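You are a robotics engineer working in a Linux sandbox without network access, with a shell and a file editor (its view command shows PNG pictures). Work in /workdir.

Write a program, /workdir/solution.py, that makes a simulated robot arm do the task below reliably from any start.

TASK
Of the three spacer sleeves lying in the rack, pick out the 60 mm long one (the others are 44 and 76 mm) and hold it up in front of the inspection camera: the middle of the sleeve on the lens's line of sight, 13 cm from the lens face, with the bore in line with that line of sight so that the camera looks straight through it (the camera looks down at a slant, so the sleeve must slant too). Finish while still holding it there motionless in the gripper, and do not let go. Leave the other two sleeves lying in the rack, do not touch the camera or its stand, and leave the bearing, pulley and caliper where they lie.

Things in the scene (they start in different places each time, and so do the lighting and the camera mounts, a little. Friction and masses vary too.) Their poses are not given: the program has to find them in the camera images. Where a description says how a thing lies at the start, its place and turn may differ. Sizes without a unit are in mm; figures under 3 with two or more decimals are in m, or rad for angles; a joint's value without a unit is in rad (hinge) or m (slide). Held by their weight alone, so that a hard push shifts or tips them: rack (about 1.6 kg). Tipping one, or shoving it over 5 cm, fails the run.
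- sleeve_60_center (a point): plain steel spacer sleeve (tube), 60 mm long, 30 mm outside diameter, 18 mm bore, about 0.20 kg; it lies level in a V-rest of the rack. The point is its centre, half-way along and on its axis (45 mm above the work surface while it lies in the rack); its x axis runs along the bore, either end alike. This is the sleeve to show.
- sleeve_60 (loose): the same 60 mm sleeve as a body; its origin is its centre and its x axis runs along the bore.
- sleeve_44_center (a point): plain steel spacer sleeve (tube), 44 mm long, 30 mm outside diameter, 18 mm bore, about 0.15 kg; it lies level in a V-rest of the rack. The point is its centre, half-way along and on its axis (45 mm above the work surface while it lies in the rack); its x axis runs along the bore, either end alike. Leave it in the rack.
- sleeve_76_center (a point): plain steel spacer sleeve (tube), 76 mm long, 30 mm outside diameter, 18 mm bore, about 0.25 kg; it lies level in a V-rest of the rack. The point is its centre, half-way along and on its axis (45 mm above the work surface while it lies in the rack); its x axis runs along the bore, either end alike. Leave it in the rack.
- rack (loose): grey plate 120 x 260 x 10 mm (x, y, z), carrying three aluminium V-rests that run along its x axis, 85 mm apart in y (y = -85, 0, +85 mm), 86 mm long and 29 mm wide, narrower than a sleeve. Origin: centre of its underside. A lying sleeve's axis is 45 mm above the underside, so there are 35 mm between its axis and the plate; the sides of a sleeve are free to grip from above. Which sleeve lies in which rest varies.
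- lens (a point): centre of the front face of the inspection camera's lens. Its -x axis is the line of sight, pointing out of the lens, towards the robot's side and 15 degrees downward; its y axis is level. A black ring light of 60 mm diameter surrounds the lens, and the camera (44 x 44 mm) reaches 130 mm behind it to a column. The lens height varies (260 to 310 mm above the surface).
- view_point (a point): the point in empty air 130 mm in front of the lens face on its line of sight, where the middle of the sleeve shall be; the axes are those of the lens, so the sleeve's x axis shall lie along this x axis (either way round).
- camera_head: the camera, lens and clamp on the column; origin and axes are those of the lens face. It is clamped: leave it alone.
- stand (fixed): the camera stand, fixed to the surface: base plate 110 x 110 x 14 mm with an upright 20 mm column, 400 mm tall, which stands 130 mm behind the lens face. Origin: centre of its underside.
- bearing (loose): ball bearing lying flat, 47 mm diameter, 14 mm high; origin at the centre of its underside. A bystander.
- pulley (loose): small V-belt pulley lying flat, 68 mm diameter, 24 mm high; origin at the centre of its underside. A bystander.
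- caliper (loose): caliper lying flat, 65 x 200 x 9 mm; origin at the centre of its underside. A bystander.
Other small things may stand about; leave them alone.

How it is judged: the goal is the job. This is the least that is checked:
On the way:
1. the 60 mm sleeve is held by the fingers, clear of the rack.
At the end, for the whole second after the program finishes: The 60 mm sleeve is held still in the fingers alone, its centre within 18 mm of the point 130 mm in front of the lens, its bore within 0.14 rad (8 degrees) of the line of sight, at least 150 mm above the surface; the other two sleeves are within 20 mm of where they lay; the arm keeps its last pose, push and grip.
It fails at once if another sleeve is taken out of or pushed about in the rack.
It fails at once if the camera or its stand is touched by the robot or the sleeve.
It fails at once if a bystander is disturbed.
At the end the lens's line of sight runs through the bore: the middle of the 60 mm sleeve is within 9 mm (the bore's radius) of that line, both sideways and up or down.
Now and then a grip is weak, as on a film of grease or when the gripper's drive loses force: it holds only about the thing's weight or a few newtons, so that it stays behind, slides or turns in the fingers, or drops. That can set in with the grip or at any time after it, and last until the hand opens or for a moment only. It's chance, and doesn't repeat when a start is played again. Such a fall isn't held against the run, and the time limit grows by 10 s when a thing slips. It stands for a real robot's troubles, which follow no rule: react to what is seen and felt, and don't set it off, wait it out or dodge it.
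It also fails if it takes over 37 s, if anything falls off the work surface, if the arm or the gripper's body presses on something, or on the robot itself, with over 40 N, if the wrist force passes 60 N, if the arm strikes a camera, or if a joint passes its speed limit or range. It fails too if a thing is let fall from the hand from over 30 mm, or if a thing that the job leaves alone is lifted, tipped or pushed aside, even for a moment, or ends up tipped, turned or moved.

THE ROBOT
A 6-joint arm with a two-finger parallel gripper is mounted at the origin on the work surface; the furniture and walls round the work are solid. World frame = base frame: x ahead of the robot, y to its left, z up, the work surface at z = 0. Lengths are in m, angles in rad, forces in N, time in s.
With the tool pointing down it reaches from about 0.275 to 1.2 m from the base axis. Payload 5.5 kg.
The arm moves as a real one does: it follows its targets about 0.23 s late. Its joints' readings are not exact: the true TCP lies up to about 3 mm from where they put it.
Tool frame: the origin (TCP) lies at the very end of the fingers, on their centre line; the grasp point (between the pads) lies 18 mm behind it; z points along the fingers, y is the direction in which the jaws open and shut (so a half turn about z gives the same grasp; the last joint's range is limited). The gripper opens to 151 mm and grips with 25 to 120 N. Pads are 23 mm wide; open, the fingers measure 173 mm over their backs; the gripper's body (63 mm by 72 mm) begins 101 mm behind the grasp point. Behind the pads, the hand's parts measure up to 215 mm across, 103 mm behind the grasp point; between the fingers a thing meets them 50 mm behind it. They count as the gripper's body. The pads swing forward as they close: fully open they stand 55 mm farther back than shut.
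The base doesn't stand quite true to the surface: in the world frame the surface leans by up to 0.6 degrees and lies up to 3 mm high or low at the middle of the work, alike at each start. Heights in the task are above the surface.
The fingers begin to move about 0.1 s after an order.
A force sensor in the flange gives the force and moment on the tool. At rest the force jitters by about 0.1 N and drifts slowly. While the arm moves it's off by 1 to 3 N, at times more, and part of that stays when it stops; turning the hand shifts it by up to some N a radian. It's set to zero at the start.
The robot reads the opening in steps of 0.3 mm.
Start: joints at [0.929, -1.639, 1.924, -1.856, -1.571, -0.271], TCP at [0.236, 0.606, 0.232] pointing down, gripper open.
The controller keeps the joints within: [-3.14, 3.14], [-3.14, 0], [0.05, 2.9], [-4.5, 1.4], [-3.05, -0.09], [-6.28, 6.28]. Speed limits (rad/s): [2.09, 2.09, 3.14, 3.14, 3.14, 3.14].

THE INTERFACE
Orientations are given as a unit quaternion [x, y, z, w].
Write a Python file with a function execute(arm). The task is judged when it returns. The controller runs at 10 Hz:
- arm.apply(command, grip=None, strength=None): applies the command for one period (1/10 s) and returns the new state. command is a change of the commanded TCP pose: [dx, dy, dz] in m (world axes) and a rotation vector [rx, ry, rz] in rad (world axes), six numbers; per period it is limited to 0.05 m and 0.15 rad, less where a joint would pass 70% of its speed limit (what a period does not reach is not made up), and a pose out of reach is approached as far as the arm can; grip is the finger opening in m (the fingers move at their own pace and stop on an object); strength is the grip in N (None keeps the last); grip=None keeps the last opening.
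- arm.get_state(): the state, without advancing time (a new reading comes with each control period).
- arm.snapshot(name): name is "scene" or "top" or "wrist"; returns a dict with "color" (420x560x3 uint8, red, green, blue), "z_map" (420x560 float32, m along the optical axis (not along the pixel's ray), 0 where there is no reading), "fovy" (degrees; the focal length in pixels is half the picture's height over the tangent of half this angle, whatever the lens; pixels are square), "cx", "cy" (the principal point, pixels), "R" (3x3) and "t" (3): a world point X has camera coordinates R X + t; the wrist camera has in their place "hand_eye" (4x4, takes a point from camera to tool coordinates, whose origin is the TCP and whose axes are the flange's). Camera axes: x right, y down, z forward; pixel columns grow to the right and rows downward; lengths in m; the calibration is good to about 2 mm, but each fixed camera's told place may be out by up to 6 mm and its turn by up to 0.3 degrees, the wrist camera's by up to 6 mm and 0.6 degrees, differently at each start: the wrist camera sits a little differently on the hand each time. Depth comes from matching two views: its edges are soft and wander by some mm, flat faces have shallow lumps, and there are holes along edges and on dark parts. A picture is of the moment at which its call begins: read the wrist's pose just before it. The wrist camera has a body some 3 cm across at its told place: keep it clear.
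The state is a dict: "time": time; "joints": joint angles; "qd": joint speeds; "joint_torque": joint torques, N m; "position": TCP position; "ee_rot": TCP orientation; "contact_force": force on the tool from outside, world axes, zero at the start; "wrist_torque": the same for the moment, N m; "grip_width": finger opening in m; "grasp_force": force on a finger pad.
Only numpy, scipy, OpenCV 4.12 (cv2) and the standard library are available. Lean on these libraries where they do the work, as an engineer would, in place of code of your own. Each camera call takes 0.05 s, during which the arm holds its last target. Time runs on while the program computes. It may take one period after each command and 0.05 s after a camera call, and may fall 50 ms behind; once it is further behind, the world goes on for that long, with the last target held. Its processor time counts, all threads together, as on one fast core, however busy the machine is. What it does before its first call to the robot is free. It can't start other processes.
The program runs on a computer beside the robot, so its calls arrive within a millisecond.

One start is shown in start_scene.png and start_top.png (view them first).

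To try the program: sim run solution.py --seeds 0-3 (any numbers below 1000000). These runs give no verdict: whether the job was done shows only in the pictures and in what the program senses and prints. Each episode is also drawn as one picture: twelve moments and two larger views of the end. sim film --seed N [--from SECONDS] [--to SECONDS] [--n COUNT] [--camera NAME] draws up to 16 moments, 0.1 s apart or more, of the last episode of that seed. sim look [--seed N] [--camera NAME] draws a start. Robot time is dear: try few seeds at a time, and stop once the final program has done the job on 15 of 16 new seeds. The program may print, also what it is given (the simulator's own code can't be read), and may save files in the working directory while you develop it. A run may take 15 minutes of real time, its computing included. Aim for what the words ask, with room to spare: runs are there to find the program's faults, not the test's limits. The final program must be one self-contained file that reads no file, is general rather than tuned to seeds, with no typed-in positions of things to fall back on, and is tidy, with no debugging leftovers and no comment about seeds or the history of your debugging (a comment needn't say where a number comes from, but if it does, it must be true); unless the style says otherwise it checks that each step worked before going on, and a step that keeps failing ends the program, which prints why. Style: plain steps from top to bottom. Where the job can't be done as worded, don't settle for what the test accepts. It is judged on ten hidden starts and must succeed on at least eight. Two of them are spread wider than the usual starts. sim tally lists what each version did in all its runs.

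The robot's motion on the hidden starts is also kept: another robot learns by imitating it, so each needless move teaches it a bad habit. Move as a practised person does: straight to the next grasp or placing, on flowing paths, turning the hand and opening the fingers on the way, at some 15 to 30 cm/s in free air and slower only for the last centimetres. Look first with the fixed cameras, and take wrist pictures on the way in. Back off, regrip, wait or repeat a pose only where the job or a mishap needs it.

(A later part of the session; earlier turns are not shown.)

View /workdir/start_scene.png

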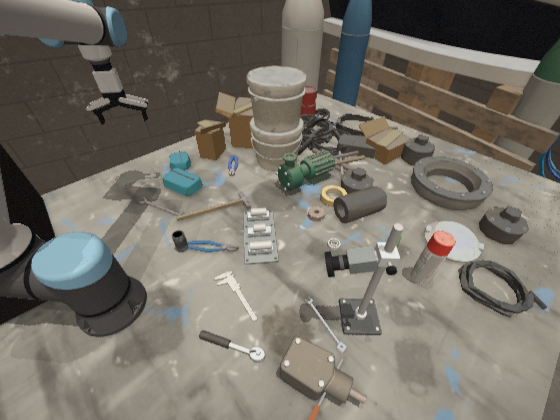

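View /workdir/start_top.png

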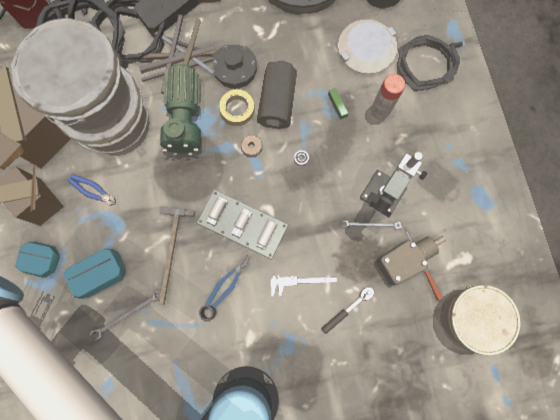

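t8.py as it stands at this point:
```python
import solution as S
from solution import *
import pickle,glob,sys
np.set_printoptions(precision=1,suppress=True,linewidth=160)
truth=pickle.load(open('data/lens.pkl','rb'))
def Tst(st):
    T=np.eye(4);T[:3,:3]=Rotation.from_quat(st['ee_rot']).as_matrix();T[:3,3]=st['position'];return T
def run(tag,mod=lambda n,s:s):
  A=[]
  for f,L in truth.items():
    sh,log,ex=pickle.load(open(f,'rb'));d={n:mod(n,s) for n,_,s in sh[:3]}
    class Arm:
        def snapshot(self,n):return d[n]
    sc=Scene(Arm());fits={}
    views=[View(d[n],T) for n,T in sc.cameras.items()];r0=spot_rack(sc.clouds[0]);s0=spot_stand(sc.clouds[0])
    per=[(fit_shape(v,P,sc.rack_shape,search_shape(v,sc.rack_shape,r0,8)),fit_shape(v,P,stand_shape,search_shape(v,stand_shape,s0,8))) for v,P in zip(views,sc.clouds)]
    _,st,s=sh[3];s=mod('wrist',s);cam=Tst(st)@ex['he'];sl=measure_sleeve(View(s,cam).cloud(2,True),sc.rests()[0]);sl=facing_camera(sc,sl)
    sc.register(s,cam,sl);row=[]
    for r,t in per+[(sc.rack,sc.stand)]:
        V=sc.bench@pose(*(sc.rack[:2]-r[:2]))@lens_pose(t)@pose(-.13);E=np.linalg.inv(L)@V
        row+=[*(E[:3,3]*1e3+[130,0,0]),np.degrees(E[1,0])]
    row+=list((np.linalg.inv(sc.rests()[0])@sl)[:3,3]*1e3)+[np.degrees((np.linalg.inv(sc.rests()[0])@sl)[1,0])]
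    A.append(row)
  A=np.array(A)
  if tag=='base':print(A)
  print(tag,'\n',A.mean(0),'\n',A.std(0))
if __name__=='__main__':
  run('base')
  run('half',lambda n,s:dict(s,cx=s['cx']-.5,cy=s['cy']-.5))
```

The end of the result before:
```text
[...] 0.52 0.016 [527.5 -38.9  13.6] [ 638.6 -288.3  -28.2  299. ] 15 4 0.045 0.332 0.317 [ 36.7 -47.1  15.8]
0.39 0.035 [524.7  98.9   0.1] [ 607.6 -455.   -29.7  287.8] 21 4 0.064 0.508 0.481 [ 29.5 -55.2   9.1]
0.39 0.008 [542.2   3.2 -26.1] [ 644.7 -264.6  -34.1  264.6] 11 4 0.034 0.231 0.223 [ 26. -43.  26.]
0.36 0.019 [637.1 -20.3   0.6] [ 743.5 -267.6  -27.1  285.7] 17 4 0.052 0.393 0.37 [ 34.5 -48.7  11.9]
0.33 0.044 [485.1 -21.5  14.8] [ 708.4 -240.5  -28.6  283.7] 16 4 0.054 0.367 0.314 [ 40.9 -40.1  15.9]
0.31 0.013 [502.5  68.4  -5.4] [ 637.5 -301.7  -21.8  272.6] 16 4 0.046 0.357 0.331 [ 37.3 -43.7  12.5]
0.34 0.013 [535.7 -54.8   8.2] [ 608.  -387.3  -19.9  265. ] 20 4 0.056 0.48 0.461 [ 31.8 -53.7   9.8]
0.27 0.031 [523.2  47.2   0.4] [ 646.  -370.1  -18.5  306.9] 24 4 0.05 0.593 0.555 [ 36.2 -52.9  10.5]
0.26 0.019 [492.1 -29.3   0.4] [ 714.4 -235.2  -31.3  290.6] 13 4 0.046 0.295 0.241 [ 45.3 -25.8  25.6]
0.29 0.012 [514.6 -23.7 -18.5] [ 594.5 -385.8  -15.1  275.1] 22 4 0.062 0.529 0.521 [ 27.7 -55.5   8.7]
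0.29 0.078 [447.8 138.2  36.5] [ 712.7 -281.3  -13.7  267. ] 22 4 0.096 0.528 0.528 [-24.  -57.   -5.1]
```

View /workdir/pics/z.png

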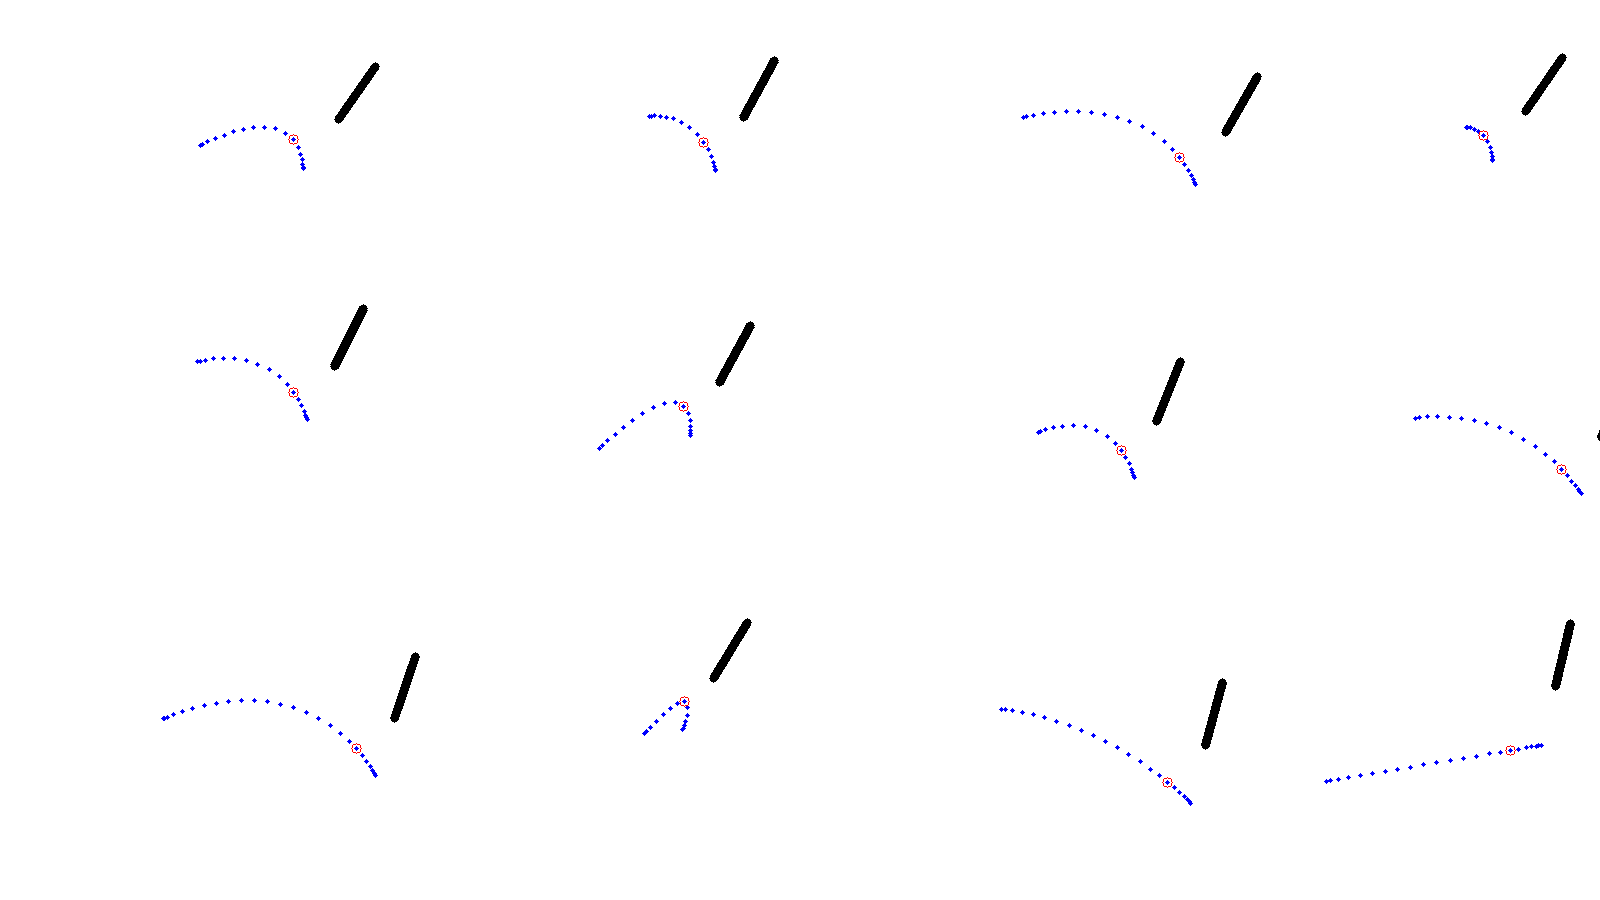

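```bash
cd /workdir; cat > t10.py <<'E'
from t8 import *
rng=np.random.default_rng(0)
for keep in(100,45,30,22,15):
  A=[]
  for f,L in truth.items():
    sh,log,ex=pickle.load(open(f,'rb'));_,st,s=sh[-3];cam=Tst(st)@ex['he']
    row=View(s,cam).project(transform(L,np.array([[.001,0,.03]])))[0][0,1];c=max(int(row-keep),0)
    s2=dict(s,color=np.vstack([s['color'][c:],s['color'][:c]*0]),z_map=np.vstack([s['z_map'][c:],s['z_map'][:c]*0]),cy=s['cy']-c)
    for k in range(4):
        sc=Scene.__new__(Scene);sc.bench=ex['bench'];sc.stand=ex['stand']+rng.uniform(-1,1,4)*[.005,.005,0,.004]
        ok=sc.sight_lens(s2,cam);E=np.linalg.inv(L)@sc.view_pose();A.append(E[:3,3]*1e3+[130,0,0] if ok else [np.nan]*3)
  A=np.array(A);print(keep,np.isnan(A[:,0]).sum(),np.nanmean(A,0),np.nanstd(A,0),np.nanmax(abs(A),0))
E
OMP_NUM_THREADS=1 python3 t10.py
```

```text
100 0 [-0.3  0.5  0.1] [0.4 0.9 0.4] [1.2 1.7 0.8]
45 0 [-0.1  0.8  3.3] [0.6 1.4 6.5] [ 1.3  4.7 18.8]
30 0 [-2.3  0.7  1.7] [3.3 1.  4.9] [11.2  2.6 17.3]
22 1 [-0.9  0.6  5.3] [ 3.   1.2 11.6] [11.1  3.5 34.8]
15 4 [0.1 0.7 7.6] [ 1.8  1.3 12.7] [ 3.4  4.1 35.1]
```

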